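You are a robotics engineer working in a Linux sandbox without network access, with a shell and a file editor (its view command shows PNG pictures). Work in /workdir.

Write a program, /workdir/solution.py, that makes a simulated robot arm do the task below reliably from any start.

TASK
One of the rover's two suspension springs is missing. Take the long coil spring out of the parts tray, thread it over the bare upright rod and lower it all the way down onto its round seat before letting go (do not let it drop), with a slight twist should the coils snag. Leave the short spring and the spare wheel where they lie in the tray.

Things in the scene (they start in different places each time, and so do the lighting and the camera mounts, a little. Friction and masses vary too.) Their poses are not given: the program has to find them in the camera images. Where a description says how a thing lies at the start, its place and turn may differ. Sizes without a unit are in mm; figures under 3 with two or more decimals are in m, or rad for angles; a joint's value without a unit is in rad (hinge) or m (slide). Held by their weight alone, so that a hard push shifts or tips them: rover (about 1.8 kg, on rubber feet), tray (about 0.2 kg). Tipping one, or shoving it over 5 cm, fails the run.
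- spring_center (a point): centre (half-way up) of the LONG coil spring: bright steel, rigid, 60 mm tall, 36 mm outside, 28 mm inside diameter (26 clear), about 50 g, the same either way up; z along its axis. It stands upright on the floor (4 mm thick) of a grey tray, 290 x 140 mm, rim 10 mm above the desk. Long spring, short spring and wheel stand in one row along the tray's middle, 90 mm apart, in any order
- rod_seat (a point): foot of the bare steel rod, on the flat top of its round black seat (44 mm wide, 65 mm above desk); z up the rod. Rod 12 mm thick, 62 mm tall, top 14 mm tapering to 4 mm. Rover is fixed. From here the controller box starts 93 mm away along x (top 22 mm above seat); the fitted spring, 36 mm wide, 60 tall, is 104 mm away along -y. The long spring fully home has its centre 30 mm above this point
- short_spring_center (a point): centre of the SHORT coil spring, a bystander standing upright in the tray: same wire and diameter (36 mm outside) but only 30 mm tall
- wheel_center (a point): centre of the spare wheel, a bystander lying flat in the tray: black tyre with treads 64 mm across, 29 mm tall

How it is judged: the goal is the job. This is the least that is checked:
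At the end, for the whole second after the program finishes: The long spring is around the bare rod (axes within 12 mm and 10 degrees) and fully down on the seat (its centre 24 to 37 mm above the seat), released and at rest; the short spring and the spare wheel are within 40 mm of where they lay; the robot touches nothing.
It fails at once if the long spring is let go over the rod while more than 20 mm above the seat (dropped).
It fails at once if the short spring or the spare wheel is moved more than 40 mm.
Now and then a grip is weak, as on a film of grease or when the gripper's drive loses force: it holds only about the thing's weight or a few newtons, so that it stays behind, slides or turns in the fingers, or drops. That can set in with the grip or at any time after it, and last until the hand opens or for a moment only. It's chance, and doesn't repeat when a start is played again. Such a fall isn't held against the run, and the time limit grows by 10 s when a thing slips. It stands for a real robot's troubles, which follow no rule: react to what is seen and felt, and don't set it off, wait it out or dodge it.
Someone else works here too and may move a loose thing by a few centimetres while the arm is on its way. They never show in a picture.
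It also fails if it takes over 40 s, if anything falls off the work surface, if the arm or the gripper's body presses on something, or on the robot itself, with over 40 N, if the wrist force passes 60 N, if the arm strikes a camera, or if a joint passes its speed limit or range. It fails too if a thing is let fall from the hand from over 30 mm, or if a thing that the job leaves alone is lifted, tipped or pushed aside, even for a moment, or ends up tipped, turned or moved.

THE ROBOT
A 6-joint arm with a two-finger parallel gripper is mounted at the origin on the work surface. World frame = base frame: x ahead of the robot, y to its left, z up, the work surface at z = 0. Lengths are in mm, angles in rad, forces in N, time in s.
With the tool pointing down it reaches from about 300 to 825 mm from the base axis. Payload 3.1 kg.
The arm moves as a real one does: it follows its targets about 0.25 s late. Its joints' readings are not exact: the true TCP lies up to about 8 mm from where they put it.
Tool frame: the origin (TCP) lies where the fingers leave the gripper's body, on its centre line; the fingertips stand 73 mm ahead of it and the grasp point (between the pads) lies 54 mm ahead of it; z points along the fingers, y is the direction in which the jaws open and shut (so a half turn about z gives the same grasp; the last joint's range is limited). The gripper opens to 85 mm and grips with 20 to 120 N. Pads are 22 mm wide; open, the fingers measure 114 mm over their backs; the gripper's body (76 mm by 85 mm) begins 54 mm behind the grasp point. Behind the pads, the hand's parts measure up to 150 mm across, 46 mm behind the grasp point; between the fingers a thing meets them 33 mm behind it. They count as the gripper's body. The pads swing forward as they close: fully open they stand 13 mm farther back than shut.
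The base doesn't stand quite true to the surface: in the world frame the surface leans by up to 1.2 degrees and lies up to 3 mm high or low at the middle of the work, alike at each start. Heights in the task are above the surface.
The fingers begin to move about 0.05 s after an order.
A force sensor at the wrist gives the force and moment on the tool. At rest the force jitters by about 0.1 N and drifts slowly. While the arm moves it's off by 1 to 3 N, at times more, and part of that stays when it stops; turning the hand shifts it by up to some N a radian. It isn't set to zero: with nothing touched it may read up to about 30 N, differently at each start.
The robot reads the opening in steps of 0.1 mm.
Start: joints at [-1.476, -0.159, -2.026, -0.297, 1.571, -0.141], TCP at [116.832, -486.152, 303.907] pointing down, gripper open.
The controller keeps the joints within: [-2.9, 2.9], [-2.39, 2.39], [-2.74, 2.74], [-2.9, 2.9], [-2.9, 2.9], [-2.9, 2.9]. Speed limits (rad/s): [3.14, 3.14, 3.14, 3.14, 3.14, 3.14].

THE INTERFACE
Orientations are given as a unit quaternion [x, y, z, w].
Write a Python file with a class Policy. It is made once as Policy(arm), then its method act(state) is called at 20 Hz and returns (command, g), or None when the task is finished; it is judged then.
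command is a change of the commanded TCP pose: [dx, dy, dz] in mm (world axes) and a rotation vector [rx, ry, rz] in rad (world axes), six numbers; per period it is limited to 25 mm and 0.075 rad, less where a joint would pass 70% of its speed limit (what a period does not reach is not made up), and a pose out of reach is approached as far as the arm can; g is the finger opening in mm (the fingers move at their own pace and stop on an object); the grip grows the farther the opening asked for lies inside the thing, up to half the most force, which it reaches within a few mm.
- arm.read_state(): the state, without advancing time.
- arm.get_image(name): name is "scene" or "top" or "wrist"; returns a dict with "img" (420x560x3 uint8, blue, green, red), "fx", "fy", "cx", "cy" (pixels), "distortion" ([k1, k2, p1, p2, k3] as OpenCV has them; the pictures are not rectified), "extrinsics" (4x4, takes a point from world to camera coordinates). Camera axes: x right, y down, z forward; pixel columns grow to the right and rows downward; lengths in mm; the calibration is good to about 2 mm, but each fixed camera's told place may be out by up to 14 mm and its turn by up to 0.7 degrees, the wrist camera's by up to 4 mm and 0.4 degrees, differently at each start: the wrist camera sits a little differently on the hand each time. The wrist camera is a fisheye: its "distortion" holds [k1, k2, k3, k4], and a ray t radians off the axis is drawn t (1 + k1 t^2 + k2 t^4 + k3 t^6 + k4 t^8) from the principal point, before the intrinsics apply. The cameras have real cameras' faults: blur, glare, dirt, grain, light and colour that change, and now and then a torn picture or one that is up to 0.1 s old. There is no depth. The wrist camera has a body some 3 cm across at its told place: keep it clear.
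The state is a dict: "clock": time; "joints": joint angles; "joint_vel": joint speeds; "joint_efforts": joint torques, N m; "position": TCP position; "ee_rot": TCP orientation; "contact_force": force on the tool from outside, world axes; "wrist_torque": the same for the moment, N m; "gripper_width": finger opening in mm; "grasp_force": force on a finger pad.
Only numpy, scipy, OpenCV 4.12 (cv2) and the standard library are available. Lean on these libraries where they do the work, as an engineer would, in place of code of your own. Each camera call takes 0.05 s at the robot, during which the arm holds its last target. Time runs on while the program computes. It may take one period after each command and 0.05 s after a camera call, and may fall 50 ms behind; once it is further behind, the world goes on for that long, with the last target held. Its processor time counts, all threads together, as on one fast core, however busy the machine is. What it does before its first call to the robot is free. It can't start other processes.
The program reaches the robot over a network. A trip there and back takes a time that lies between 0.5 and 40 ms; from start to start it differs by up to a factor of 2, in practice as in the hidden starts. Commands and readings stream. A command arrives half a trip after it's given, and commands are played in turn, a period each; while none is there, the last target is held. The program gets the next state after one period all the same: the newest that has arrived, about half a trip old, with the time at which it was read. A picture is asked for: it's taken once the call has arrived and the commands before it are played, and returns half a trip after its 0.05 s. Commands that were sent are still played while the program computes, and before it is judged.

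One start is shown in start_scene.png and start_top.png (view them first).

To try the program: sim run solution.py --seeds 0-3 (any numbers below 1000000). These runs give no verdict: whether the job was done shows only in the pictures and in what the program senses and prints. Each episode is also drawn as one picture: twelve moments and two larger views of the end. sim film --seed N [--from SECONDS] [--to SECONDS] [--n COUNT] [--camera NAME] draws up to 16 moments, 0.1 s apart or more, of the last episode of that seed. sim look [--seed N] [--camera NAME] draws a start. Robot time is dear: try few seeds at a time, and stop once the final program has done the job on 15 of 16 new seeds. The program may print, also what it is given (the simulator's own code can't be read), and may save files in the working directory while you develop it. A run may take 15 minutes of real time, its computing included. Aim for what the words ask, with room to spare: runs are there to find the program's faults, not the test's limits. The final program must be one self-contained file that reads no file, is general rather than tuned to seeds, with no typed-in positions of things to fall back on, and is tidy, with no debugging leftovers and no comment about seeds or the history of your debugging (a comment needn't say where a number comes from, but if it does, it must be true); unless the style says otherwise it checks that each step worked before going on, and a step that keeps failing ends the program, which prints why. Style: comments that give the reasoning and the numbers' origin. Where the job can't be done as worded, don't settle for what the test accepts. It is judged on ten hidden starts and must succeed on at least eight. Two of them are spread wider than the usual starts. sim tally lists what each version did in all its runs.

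View /workdir/start_scene.png

View /workdir/start_top.png

```bash
cd /workdir; ls -la; sim --help; sim run --help; sim look --help; sim film --help; nproc; python3 -c "import scipy,cv2,numpy;print(scipy.__version__,cv2.__version__,numpy.__version__)"
```

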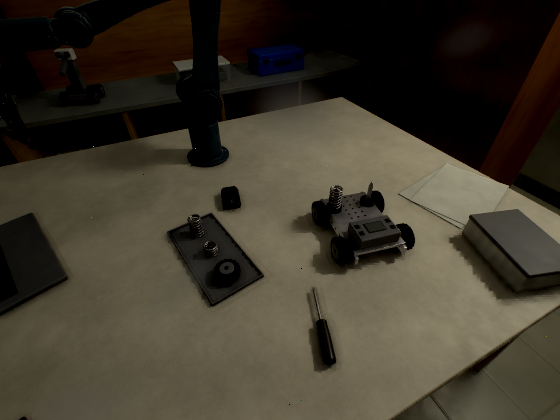

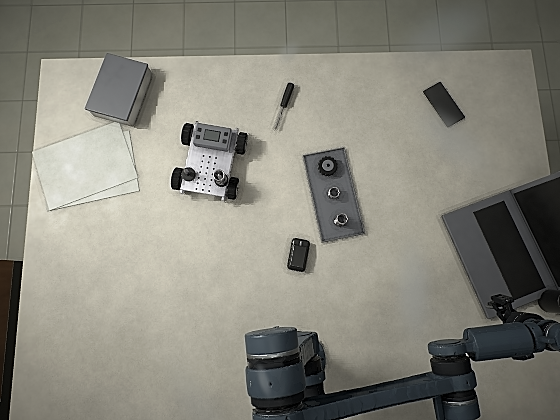

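```text
total 508
drwxr-xr-x  3 agent agent   4096 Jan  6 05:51 .
drwxr-xr-x 23 root  root    4096 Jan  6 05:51 ..
drwxr-xr-x  2 agent agent   4096 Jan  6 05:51 pics
-rw-r--r--  1 agent agent 197373 Jan  1  1970 start_scene.png
-rw-r--r--  1 agent agent 303128 Jan  1  1970 start_top.png
usage: sim [-h] {run,look,film,tally} ...

positional arguments:
  {run,look,film,tally}

options:
  -h, --help            show this help message and exit
usage: sim run [-h] [--seeds SEEDS] [--film] program

positional arguments:
  program

options:
  -h, --help     show this help message and exit
  --seeds SEEDS
  --film
usage: sim look [-h] [--seed SEED] [--camera CAMERA]

options:
  -h, --help       show this help message and exit
  --seed SEED
  --camera CAMERA
usage: sim film [-h] [--seed SEED] [--from START] [--to STOP] [--n N]
                [--camera CAMERA]

options:
  -h, --help       show this help message and exit
  --seed SEED
  --from START
  --to STOP
  --n N
  --camera CAMERA
4
1.16.1 4.12.0 2.3.5
```

```bash
cd /workdir; for s in 1 2 3 4 5 6 7 8; do sim look --seed $s --camera top; done; sim look --seed 1 --camera wrist; sim look --seed 1; ls pics; sim tally
```

```text
picture: /workdir/pics/look_1.png
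picture: /workdir/pics/look_2.png
picture: /workdir/pics/look_3.png
picture: /workdir/pics/look_4.png
picture: /workdir/pics/look_5.png
picture: /workdir/pics/look_6.png
picture: /workdir/pics/look_7.png
picture: /workdir/pics/look_8.png
picture: /workdir/pics/look_9.png
picture: /workdir/pics/look_10.png
look_1.png
look_10.png
look_2.png
look_3.png
look_4.png
look_5.png
look_6.png
look_7.png
look_8.png
look_9.png
no runs yet
```

```bash
cd /workdir; python3 -c "
import cv2,numpy as np
ims=[cv2.imread(f'pics/look_{i}.png') for i in range(1,11)]
print([i.shape for i in ims])
ims=[cv2.resize(i,(560,420)) for i in ims[:9]]
cv2.imwrite('m.png',np.vstack([np.hstack(ims[i:i+3]) for i in (0,3,6)]))"
```

View /workdir/m.png

```text
[(420, 560, 3), (420, 560, 3), (420, 560, 3), (420, 560, 3), (420, 560, 3), (420, 560, 3), (420, 560, 3), (420, 560, 3), (420, 560, 3), (420, 560, 3)]
```

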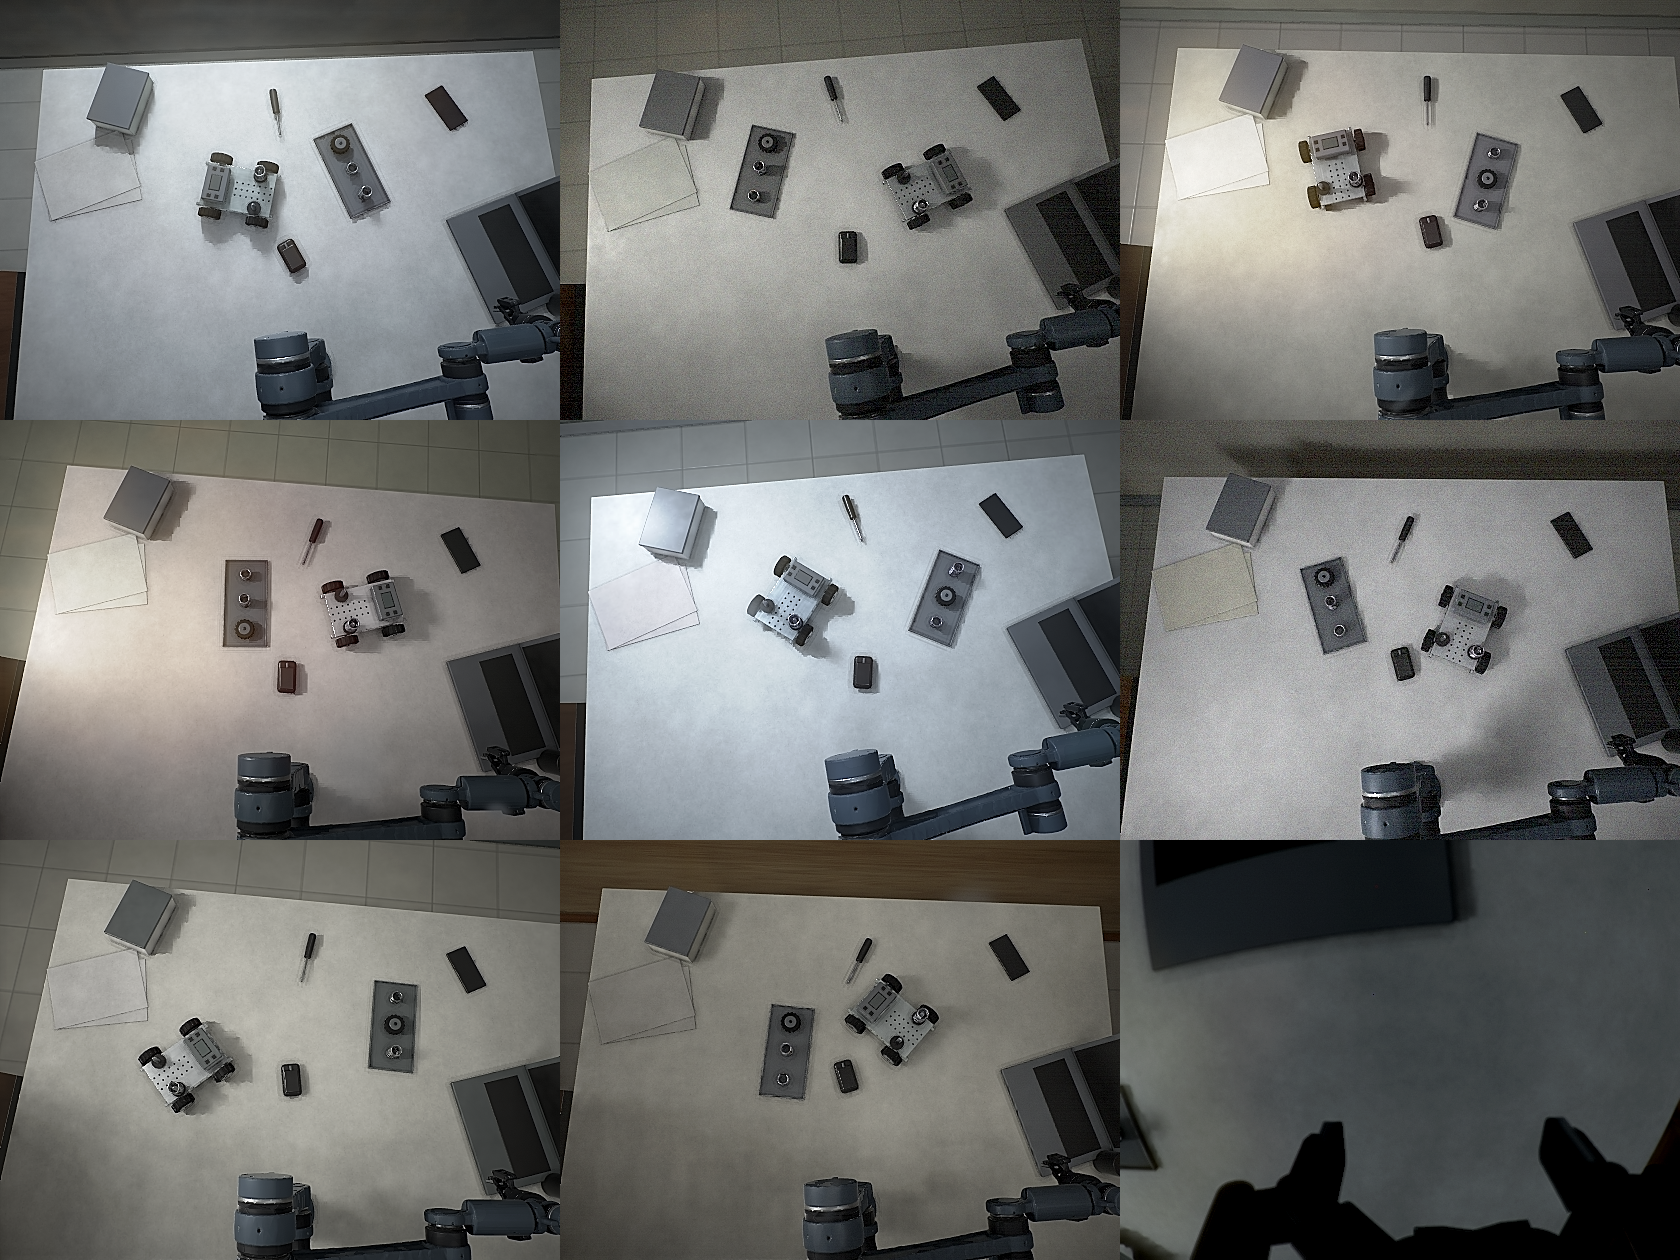

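```bash
cd /workdir; mkdir -p data; cat > probe0.py <<'E'
import numpy as np, pickle, time, os
from scipy.spatial.transform import Rotation as R
np.set_printoptions(precision=3,suppress=True)
class Policy:
    def __init__(s,arm):
        s.arm=arm; s.g=s.run(); s.rec=[]; s.st=None
    def act(s,st):
        s.st=st
        return next(s.g,None)
    def snap(s,n):
        im=s.arm.get_image(n); s.rec.append((n,im,s.arm.read_state())); return im
    def go(s,p,Rt,g=85):
        n=int(max(np.linalg.norm(p-s.p)/15,(Rt*s.R.inv()).magnitude()/.05))+1
        d=(p-s.p)/n; r=(Rt*s.R.inv()).as_rotvec()/n
        for i in range(n): yield np.r_[d,r],g
        s.p=p;s.R=Rt
        for i in range(14):
            yield np.zeros(6),g
            print(round(s.st['clock'],2),np.array(s.st['position'])-p,np.array(s.st['contact_force']))
        print(s.st)
    def run(s):
        print(s.st)
        s.p=np.array(s.st['position']);s.R=R.from_quat(s.st['ee_rot'])
        print(s.R.as_matrix())
        for n in('top','scene','wrist'):
            im=s.snap(n); print(n,{k:v for k,v in im.items() if k!='img'}, np.linalg.inv(im['extrinsics']))
        T=np.eye(4);T[:3,:3]=s.R.as_matrix();T[:3,3]=s.p
        print('cam in tool',np.linalg.inv(T)@np.linalg.inv(im['extrinsics']))
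        R1=R.from_euler('z',np.pi/2)*s.R
        yield from s.go(np.array([450,-200,300.]),R1)
        s.snap('wrist')
        yield from s.go(np.array([550,-150,240.]),R1)
        s.snap('wrist')
        yield from s.go(np.array([550,150,240.]),R1)
        s.snap('wrist');s.snap('top');s.snap('scene')
        yield from s.go(np.array([550,150,240.]),R1,36)
        s.snap('wrist')
        pickle.dump(s.rec,open(f'data/p0_{int(time.time())}.pkl','wb'))
E
sim run probe0.py --seeds 0; ls data
```

```text
seed 0: ran (7.85 s)
  peaks (forces smoothed over 0.04 s; joint_speed as a share of its limit): {'wrist_N': 3.48, 'joint_speed': 0.21}
  printed:
    {'clock': 0.0, 'joints': array([-1.473, -0.158, -2.033, -0.289,  1.574, -0.141]), 'joint_vel': array([ 0.001, -0.001, -0.001,  0.   , -0.   , -0.   ]), 'joint_efforts': array([ -0.184, -23.753,  18.263,  -4.456,  -0.018,   0.005]), 'position': array([ 118.411, -482.776,  298.615]), 'ee_rot': array([ 0.786, -0.618, -0.004, -0.006]), 'contact_force': array([ 2.398,  4.615, -7.73 ]), 'wrist_torque': array([ 0.159, -0.009,  0.045]), 'grasp_force': 0.0, 'gripper_width': 85.36200000000001}
    [[ 0.236 -0.972  0.002]
     [-0.972 -0.236  0.015]
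     [-0.014 -0.005 -1.   ]]
    top {'fx': 430.6225, 'fy': 430.6225, 'cx': 276.805, 'cy': 189.98749999999998, 'distortion': array([0., 0., 0., 0., 0.]), 'extrinsics': array([[  -0.029,   -1.   ,    0.   ,   66.587],
           [  -0.975,    0.029,   -0.218,  527.219],
           [   0.218,   -0.006,   -0.976, 1250.281],
           [   0.   ,    0.   ,    0.   ,    1.   ]])} [[  -0.029   -0.975    0.218  243.384]
     [  -1.       0.029   -0.006   59.568]
     [   0.      -0.218   -0.976 1335.22 ]
     [   0.       0.       0.       1.   ]]
    scene {'fx': 294.62222222222226, 'fy': 294.62222222222226, 'cx': 279.5, 'cy': 209.5, 'distortion': array([ 0.003, -0.   ,  0.   ,  0.   ,  0.   ]), 'extrinsics': array([[   0.436,    0.9  ,    0.01 , -280.81 ],
           [   0.616,   -0.29 ,   -0.732, -234.64 ],
           [  -0.656,    0.326,   -0.681, 1174.735],
           [   0.   ,    0.   ,    0.   ,    1.   ]])} [[   0.436    0.616   -0.656 1037.409]
     [   0.9     -0.29     0.326 -198.152]
     [   0.01    -0.732   -0.681  631.214]
     [   0.       0.       0.       1.   ]]
    wrist {'fx': 366.8875, 'fy': 366.625, 'cx': 279.5, 'cy': 209.5, 'distortion': array([-0.012,  0.   ,  0.   ,  0.   ]), 'extrinsics': array([[ -0.972,  -0.236,  -0.005,  24.865],
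           [ -0.225,   0.918,   0.327, 426.672],
           [ -0.072,   0.318,  -0.945, 537.282],
           [  0.   ,   0.   ,   0.   ,   1.   ]])} [[  -0.972   -0.225   -0.072  158.9  ]
     [  -0.236    0.918    0.318 -556.961]
     [  -0.005    0.327   -0.945  368.625]
     [   0.       0.       0.       1.   ]]
    cam in tool [[ -0.     -0.95   -0.313  80.678]
     [  1.     -0.     -0.    -22.153]
     [  0.     -0.313   0.95  -71.023]
     [  0.      0.      0.      1.   ]]
    1.84 [-48.238 -40.954   2.159] [ 1.828  3.919 -8.117]
    1.89 [-38.076 -32.306   2.253] [ 3.236  3.948 -7.27 ]
    1.94 [-28.846 -23.671   2.257] [ 3.528  3.538 -8.223]
    1.99 [-20.836 -15.025   2.227] [ 1.938  4.501 -7.389]
    2.04 [-15.253  -9.431   2.309] [ 4.408  8.057 -8.188]
    2.09 [-11.929  -7.823   2.809] [ 1.298  3.997 -7.994]
    2.14 [-8.761 -5.699  3.526] [ 0.619  4.66  -7.458]
    2.19 [-6.419 -4.276  4.029] [ 0.549  3.45  -7.807]
    2.24 [-4.996 -3.755  4.296] [ 1.212  3.376 -7.62 ]
    2.29 [-3.973 -3.392  4.462] [ 1.323  4.232 -7.643]
    2.34 [-3.262 -3.255  4.609] [ 1.297  4.119 -7.828]
    2.39 [-2.82  -3.279  4.72 ] [ 0.961  3.592 -8.163]
    2.44 [-2.493 -3.307  4.8  ] [ 0.994  4.048 -8.079]
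    2.49 [-2.26  -3.34   4.881] [ 0.846  3.73  -8.029]
    {'clock': 2.4917, 'joints': array([-0.57 , -0.186, -2.045, -0.287,  1.572, -0.804]), 'joint_vel': array([ 0.005,  0.011,  0.01 , -0.005, -0.004, -0.007]), 'joint_efforts': array([ 3.978, -6.561, 27.54 , -7.26 , -0.826, -0.89 ]), 'position': array([ 447.74 , -203.34 ,  304.881]), 'ee_rot': array([ 0.993,  0.117, -0.   , -0.001]), 'contact_force': array([ 0.846,  3.73 , -8.029]), 'wrist_torque': array([ 0.065, -0.042, -0.005]), 'grasp_force': 0.0, 'gripper_width': 84.993}
    3.06 [-47.149 -31.771  32.422] [ 1.15   3.901 -5.94 ]
    3.11 [-36.78  -26.731  26.176] [ 3.01   5.238 -7.837]
    3.16 [-27.833 -21.742  20.182] [ 1.082  3.706 -8.96 ]
    3.21 [-20.547 -16.905  15.429] [ 1.151  2.944 -8.174]
    3.26 [-14.789 -12.377  12.043] [ 2.389  4.001 -7.853]
    3.31 [-10.373  -8.199   9.715] [ 2.415  2.893 -8.243]
    3.36 [-7.312 -5.691  8.307] [ 1.056  2.81  -8.239]
    3.41 [-5.579 -5.503  7.421] [ 0.778  3.556 -7.602]
    3.46 [-4.359 -5.135  6.847] [ 1.118  3.731 -7.645]
    3.51 [-3.458 -4.618  6.453] [ 1.378  4.12  -8.153]
    3.56 [-2.873 -4.347  6.183] [ 1.214  3.433 -7.938]
    3.61 [-2.471 -4.12   5.981] [ 0.958  4.006 -8.279]
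    3.66 [-2.193 -3.957  5.838] [ 0.915  3.661 -8.025]
    3.71 [-2.008 -3.834  5.721] [ 0.987  3.608 -7.891]
    {'clock': 3.7083, 'joints': array([-0.397,  0.121, -1.929, -0.479,  1.571, -0.633]), 'joint_vel': array([ 0.006,  0.01 ,  0.005, -0.005,  0.   ,  0.007]), 'joint_efforts': array([  3.973, -12.513,  26.231,  -7.261,   0.326,   0.89 ]), 'position': array([ 547.992, -153.834,  245.721]), 'ee_rot': array([0.993, 0.118, 0.   , 0.   ]), 'contact_force': array([ 0.987,  3.608, -7.891]), 'wrist_torque': array([ 0.078, -0.024, -0.015]), 'grasp_force': 0.0, 'gripper_width': 84.993}
    4.88 [ -0.397 -64.55    5.485] [ 1.221  2.319 -7.781]
    4.92 [ -0.287 -50.453   5.741] [ 1.831  4.105 -6.577]
    4.97 [ -0.599 -37.008   5.885] [ 1.759  3.03  -7.586]
    5.03 [ -1.483 -24.367   5.978] [ 2.186  3.707 -8.422]
    5.08 [ -2.144 -15.526   6.095] [ 0.404  6.047 -8.938]
    5.12 [ -1.608 -12.603   6.183] [ 0.046  3.357 -8.407]
    5.17 [-1.38  -9.897  6.234] [ 0.948  2.491 -8.351]
    5.22 [-1.381 -7.525  6.234] [ 1.81   3.279 -7.726]
    5.28 [-1.542 -5.838  5.969] [ 1.143  3.424 -7.919]
    5.33 [-1.637 -4.793  5.724] [ 1.101  3.986 -8.286]
    5.38 [-1.6   -4.303  5.627] [ 1.093  3.941 -7.784]
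    5.42 [-1.562 -3.989  5.562] [ 1.04   3.831 -7.894]
    5.47 [-1.546 -3.774  5.499] [ 1.069  3.713 -7.704]
    5.53 [-1.537 -3.649  5.447] [ 1.114  3.567 -7.658]
    {'clock': 5.525, 'joints': array([ 0.136,  0.117, -1.934, -0.482,  1.572, -0.1  ]), 'joint_vel': array([ 0.004,  0.003,  0.004,  0.004, -0.   ,  0.007]), 'joint_efforts': array([  4.198, -12.349,  26.186,  -1.661,  -0.779,   0.897]), 'position': array([548.463, 146.351, 245.447]), 'ee_rot': array([ 0.993,  0.118,  0.   , -0.001]), 'contact_force': array([ 1.114,  3.567, -7.658]), 'wrist_torque': array([ 0.062, -0.032, -0.015]), 'grasp_force': 0.0, 'gripper_width': 84.993}
    5.83 [-1.525 -3.461  5.353] [ 1.158  3.621 -7.786]
    5.88 [-1.54  -3.437  5.329] [ 1.164  3.576 -7.66 ]
    5.92 [-1.554 -3.423  5.303] [ 1.262  3.735 -7.668]
    5.97 [-1.564 -3.408  5.292] [ 1.172  3.696 -7.694]
    6.03 [-1.573 -3.397  5.281] [ 1.209  3.756 -7.702]
    6.08 [-1.577 -3.383  5.286] [ 1.123  3.69  -7.712]
    6.12 [-1.582 -3.381  5.275] [ 1.145  3.733 -7.772]
    6.17 [-1.589 -3.388  5.26 ] [ 1.142  3.718 -7.78 ]
    6.22 [-1.588 -3.378  5.272] [ 1.079  3.655 -7.862]
    6.28 [-1.589 -3.374  5.266] [ 1.122  3.719 -7.738]
    6.33 [-1.587 -3.381  5.27 ] [ 1.128  3.566 -7.699]
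    6.38 [-1.588 -3.375  5.27 ] [ 1.271  3.781 -7.918]
    6.42 [-1.589 -3.377  5.266] [ 1.109  3.696 -7.936]
    6.47 [-1.584 -3.377  5.273] [ 1.111  3.898 -7.652]
    {'clock': 6.475, 'joints': array([ 0.137,  0.118, -1.934, -0.481,  1.571, -0.099]), 'joint_vel': array([-0.   ,  0.001, -0.   , -0.   , -0.001,  0.   ]), 'joint_efforts': array([  4.187, -12.337,  26.391,  -1.637,  -0.782,   0.891]), 'position': array([548.416, 146.623, 245.273]), 'ee_rot': array([ 0.993,  0.118, -0.   , -0.   ]), 'contact_force': array([ 1.111,  3.898, -7.652]), 'wrist_torque': array([ 0.06 , -0.023, -0.008]), 'grasp_force': 0.0, 'gripper_width': 36.039}
seed 0 drawn, picture: /workdir/pics/film_1_0.png
1 run
p0_1799214800.pkl
```

```bash
cd /workdir; python3 -c "
import cv2,numpy as np,pickle,glob
r=pickle.load(open(glob.glob('data/p0*')[0],'rb'))
ims=[cv2.resize(r[i][1]['img'],None,fx=1.6,fy=1.6,interpolation=cv2.INTER_CUBIC) for i in (3,4,5,8)]
cv2.imwrite('m.png',np.vstack([np.hstack(ims[i:i+2]) for i in (0,2)]))"
```

View /workdir/m.png

View /workdir/pics/film_1_0.png

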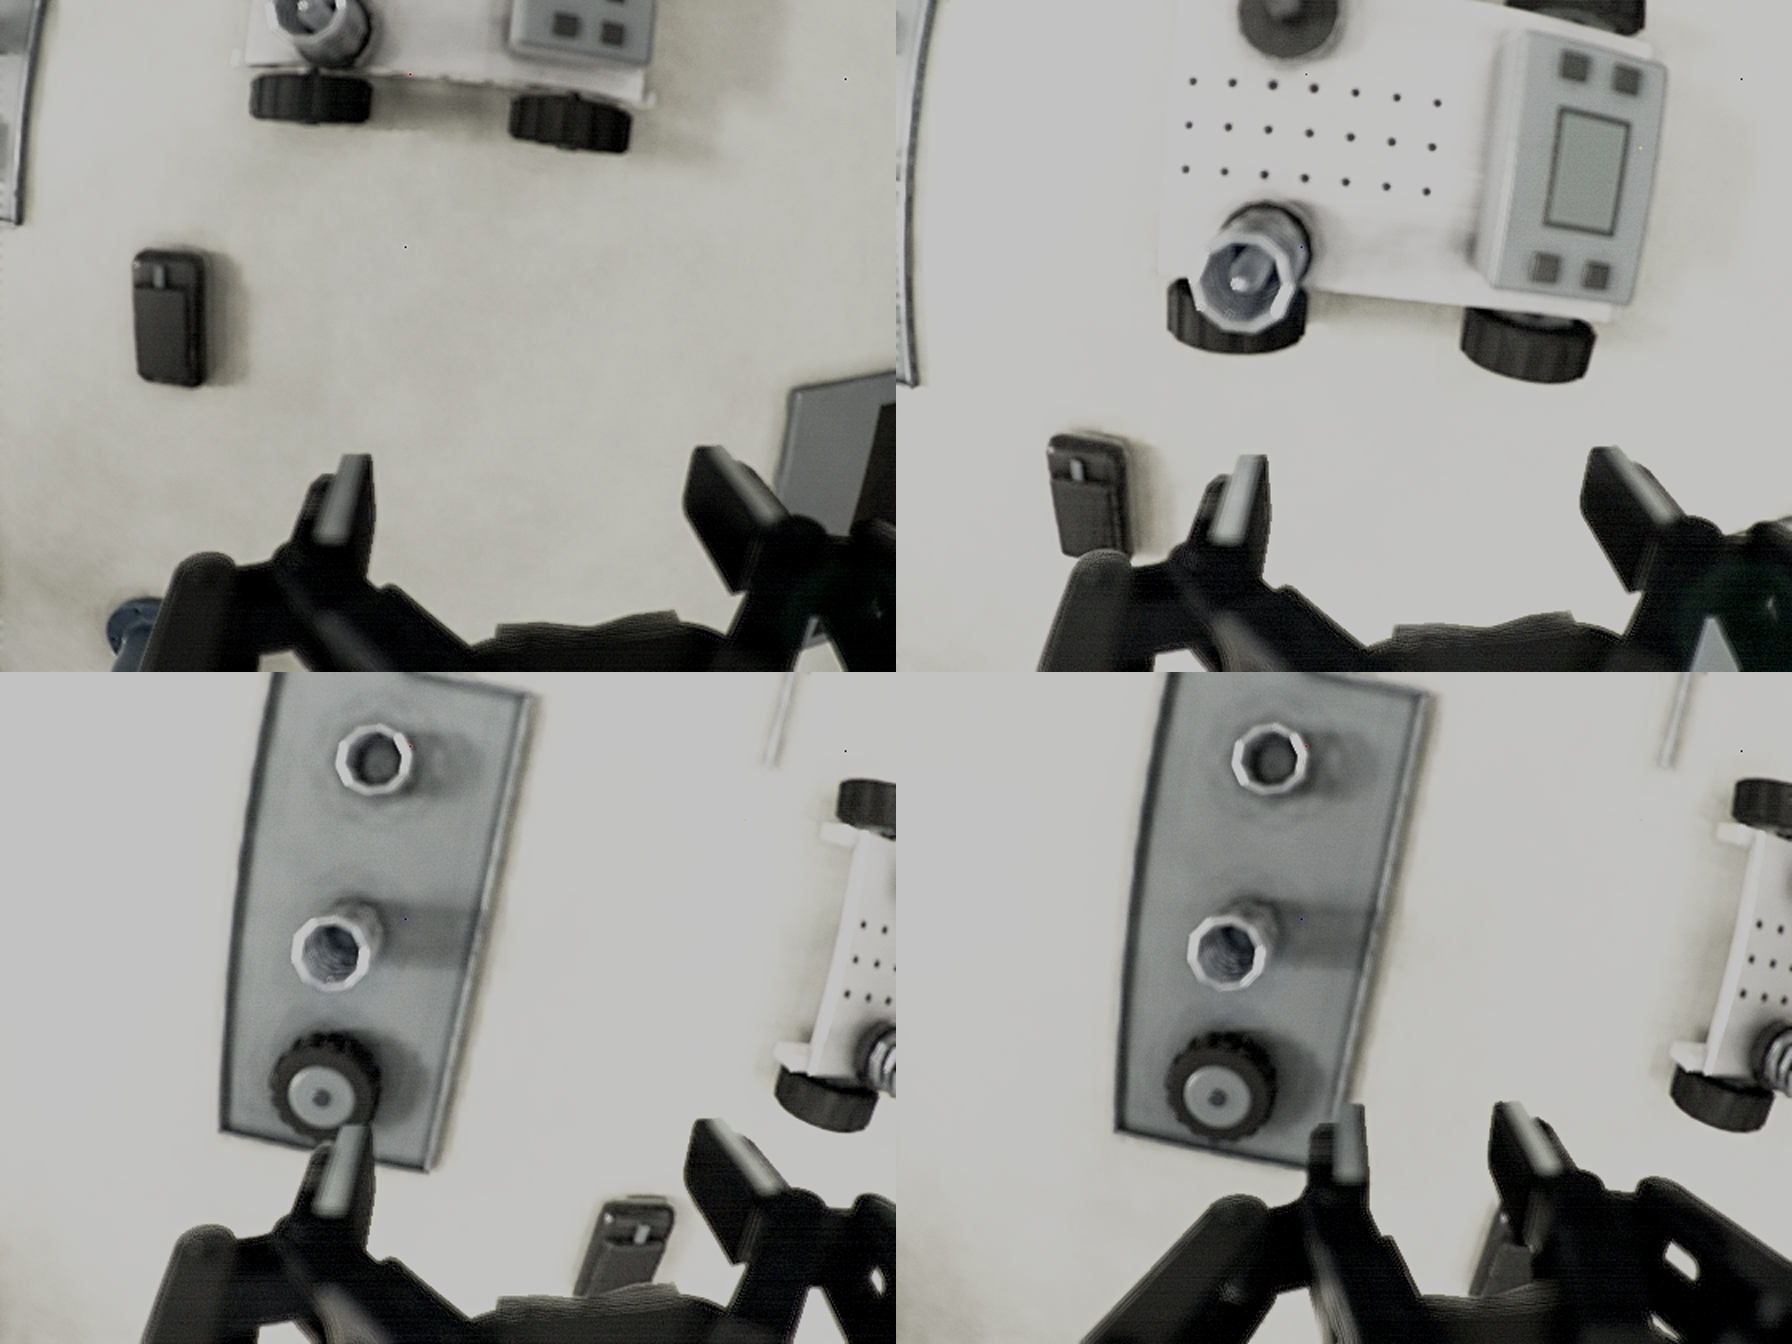

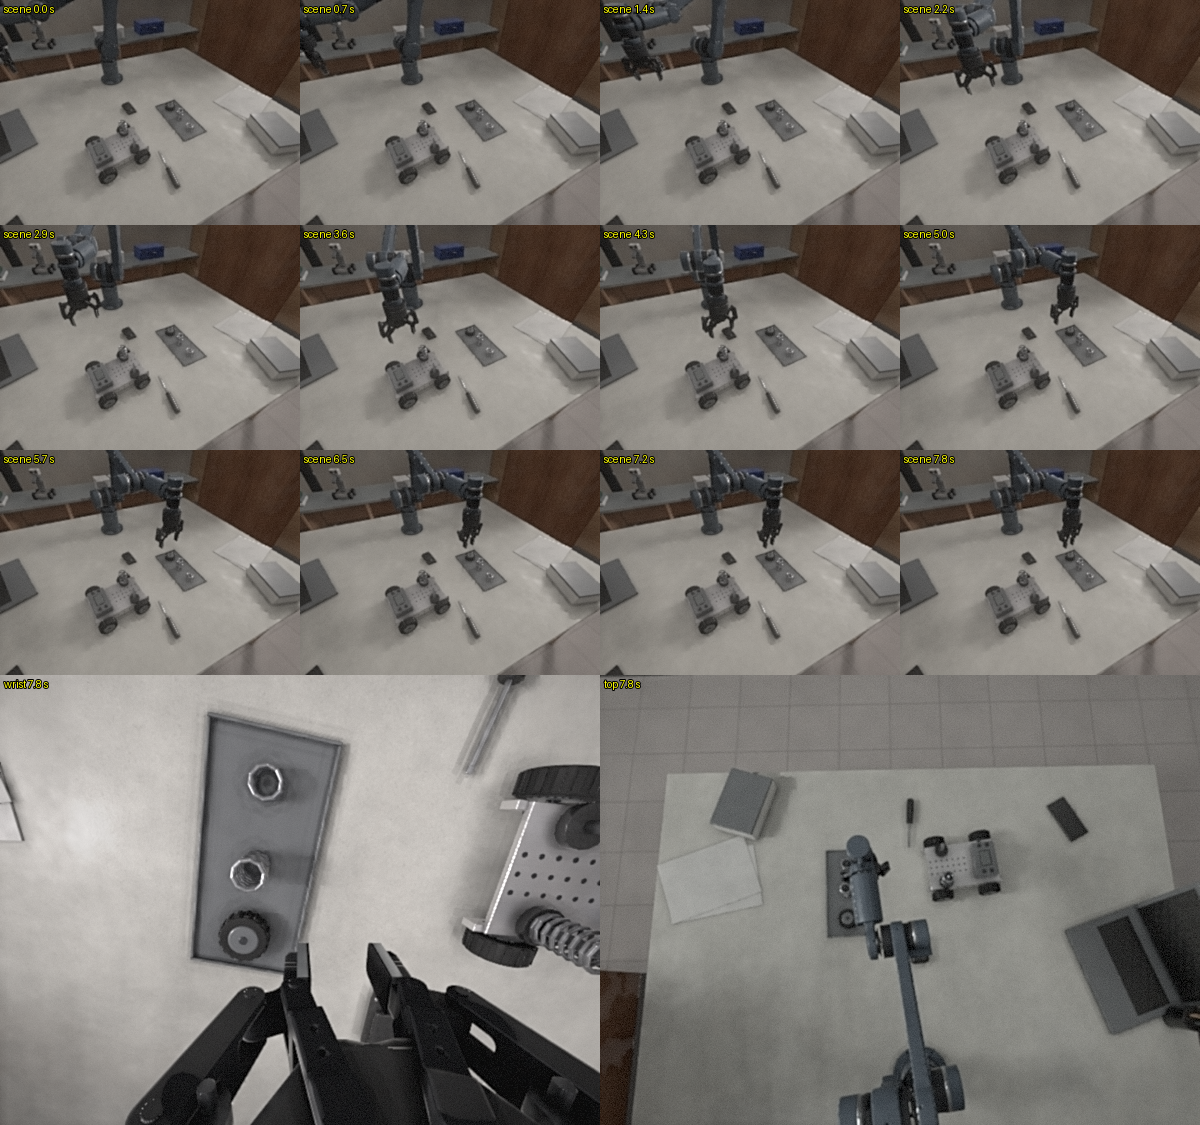

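```bash
cd /workdir; cat > probe1.py <<'E'
import numpy as np, pickle, glob
class Policy:
    def __init__(s,arm): s.arm=arm
    def act(s,st):
        r={n:s.arm.get_image(n) for n in('top','scene','wrist')}; r['st']=st
        k=len(glob.glob('data/top_*'))
        import time
        pickle.dump(r,open(f'data/top_{time.time():.3f}.pkl','wb'))
        print(k,st['position'])
        return None
E
time sim run probe1.py --seeds 0-23 | grep -v peaks | tail -30; ls data
```

```text
  printed:
    14 [ 118.41309073 -482.77078747  298.59938848]
seed 15: ran (1.52 s)
  printed:
    15 [ 118.4101216  -482.7729973   298.60601325]
seed 16: ran (1.49 s)
  printed:
    16 [ 118.41601165 -482.77597538  298.60929842]
seed 17: ran (1.51 s)
  printed:
    17 [ 118.41293423 -482.77218007  298.60607456]
seed 18: ran (1.52 s)
  printed:
    18 [ 118.41584531 -482.7734148   298.609849  ]
seed 19: ran (1.49 s)
  printed:
    19 [ 118.4100828  -482.77370703  298.60863275]
seed 20: ran (1.49 s)
  printed:
    20 [ 118.41236304 -482.77468891  298.60957312]
seed 21: ran (1.49 s)
  printed:
    21 [ 118.41551565 -482.77412408  298.61181794]
seed 22: ran (1.5 s)
  printed:
    22 [ 118.41557961 -482.77475665  298.60722371]
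seed 23: ran (1.49 s)
  printed:
    23 [ 118.41552114 -482.77407421  298.61011696]
24 run
p0_1799214800.pkl
top_1799214856.497.pkl
top_1799214858.249.pkl
top_1799214858.539.pkl
top_1799214858.686.pkl
top_1799214861.300.pkl
top_1799214862.588.pkl
top_1799214863.145.pkl
top_1799214863.293.pkl
top_1799214865.488.pkl
top_1799214867.806.pkl
top_1799214868.106.pkl
top_1799214868.460.pkl
top_1799214871.016.pkl
top_1799214873.170.pkl
top_1799214873.261.pkl
top_1799214873.891.pkl
top_1799214876.365.pkl
top_1799214878.526.pkl
top_1799214878.625.pkl
top_1799214879.225.pkl
top_1799214881.994.pkl
top_1799214883.726.pkl
top_1799214883.948.pkl
top_1799214884.435.pkl

real	0m31.003s
user	0m0.027s
sys	0m0.015s
```

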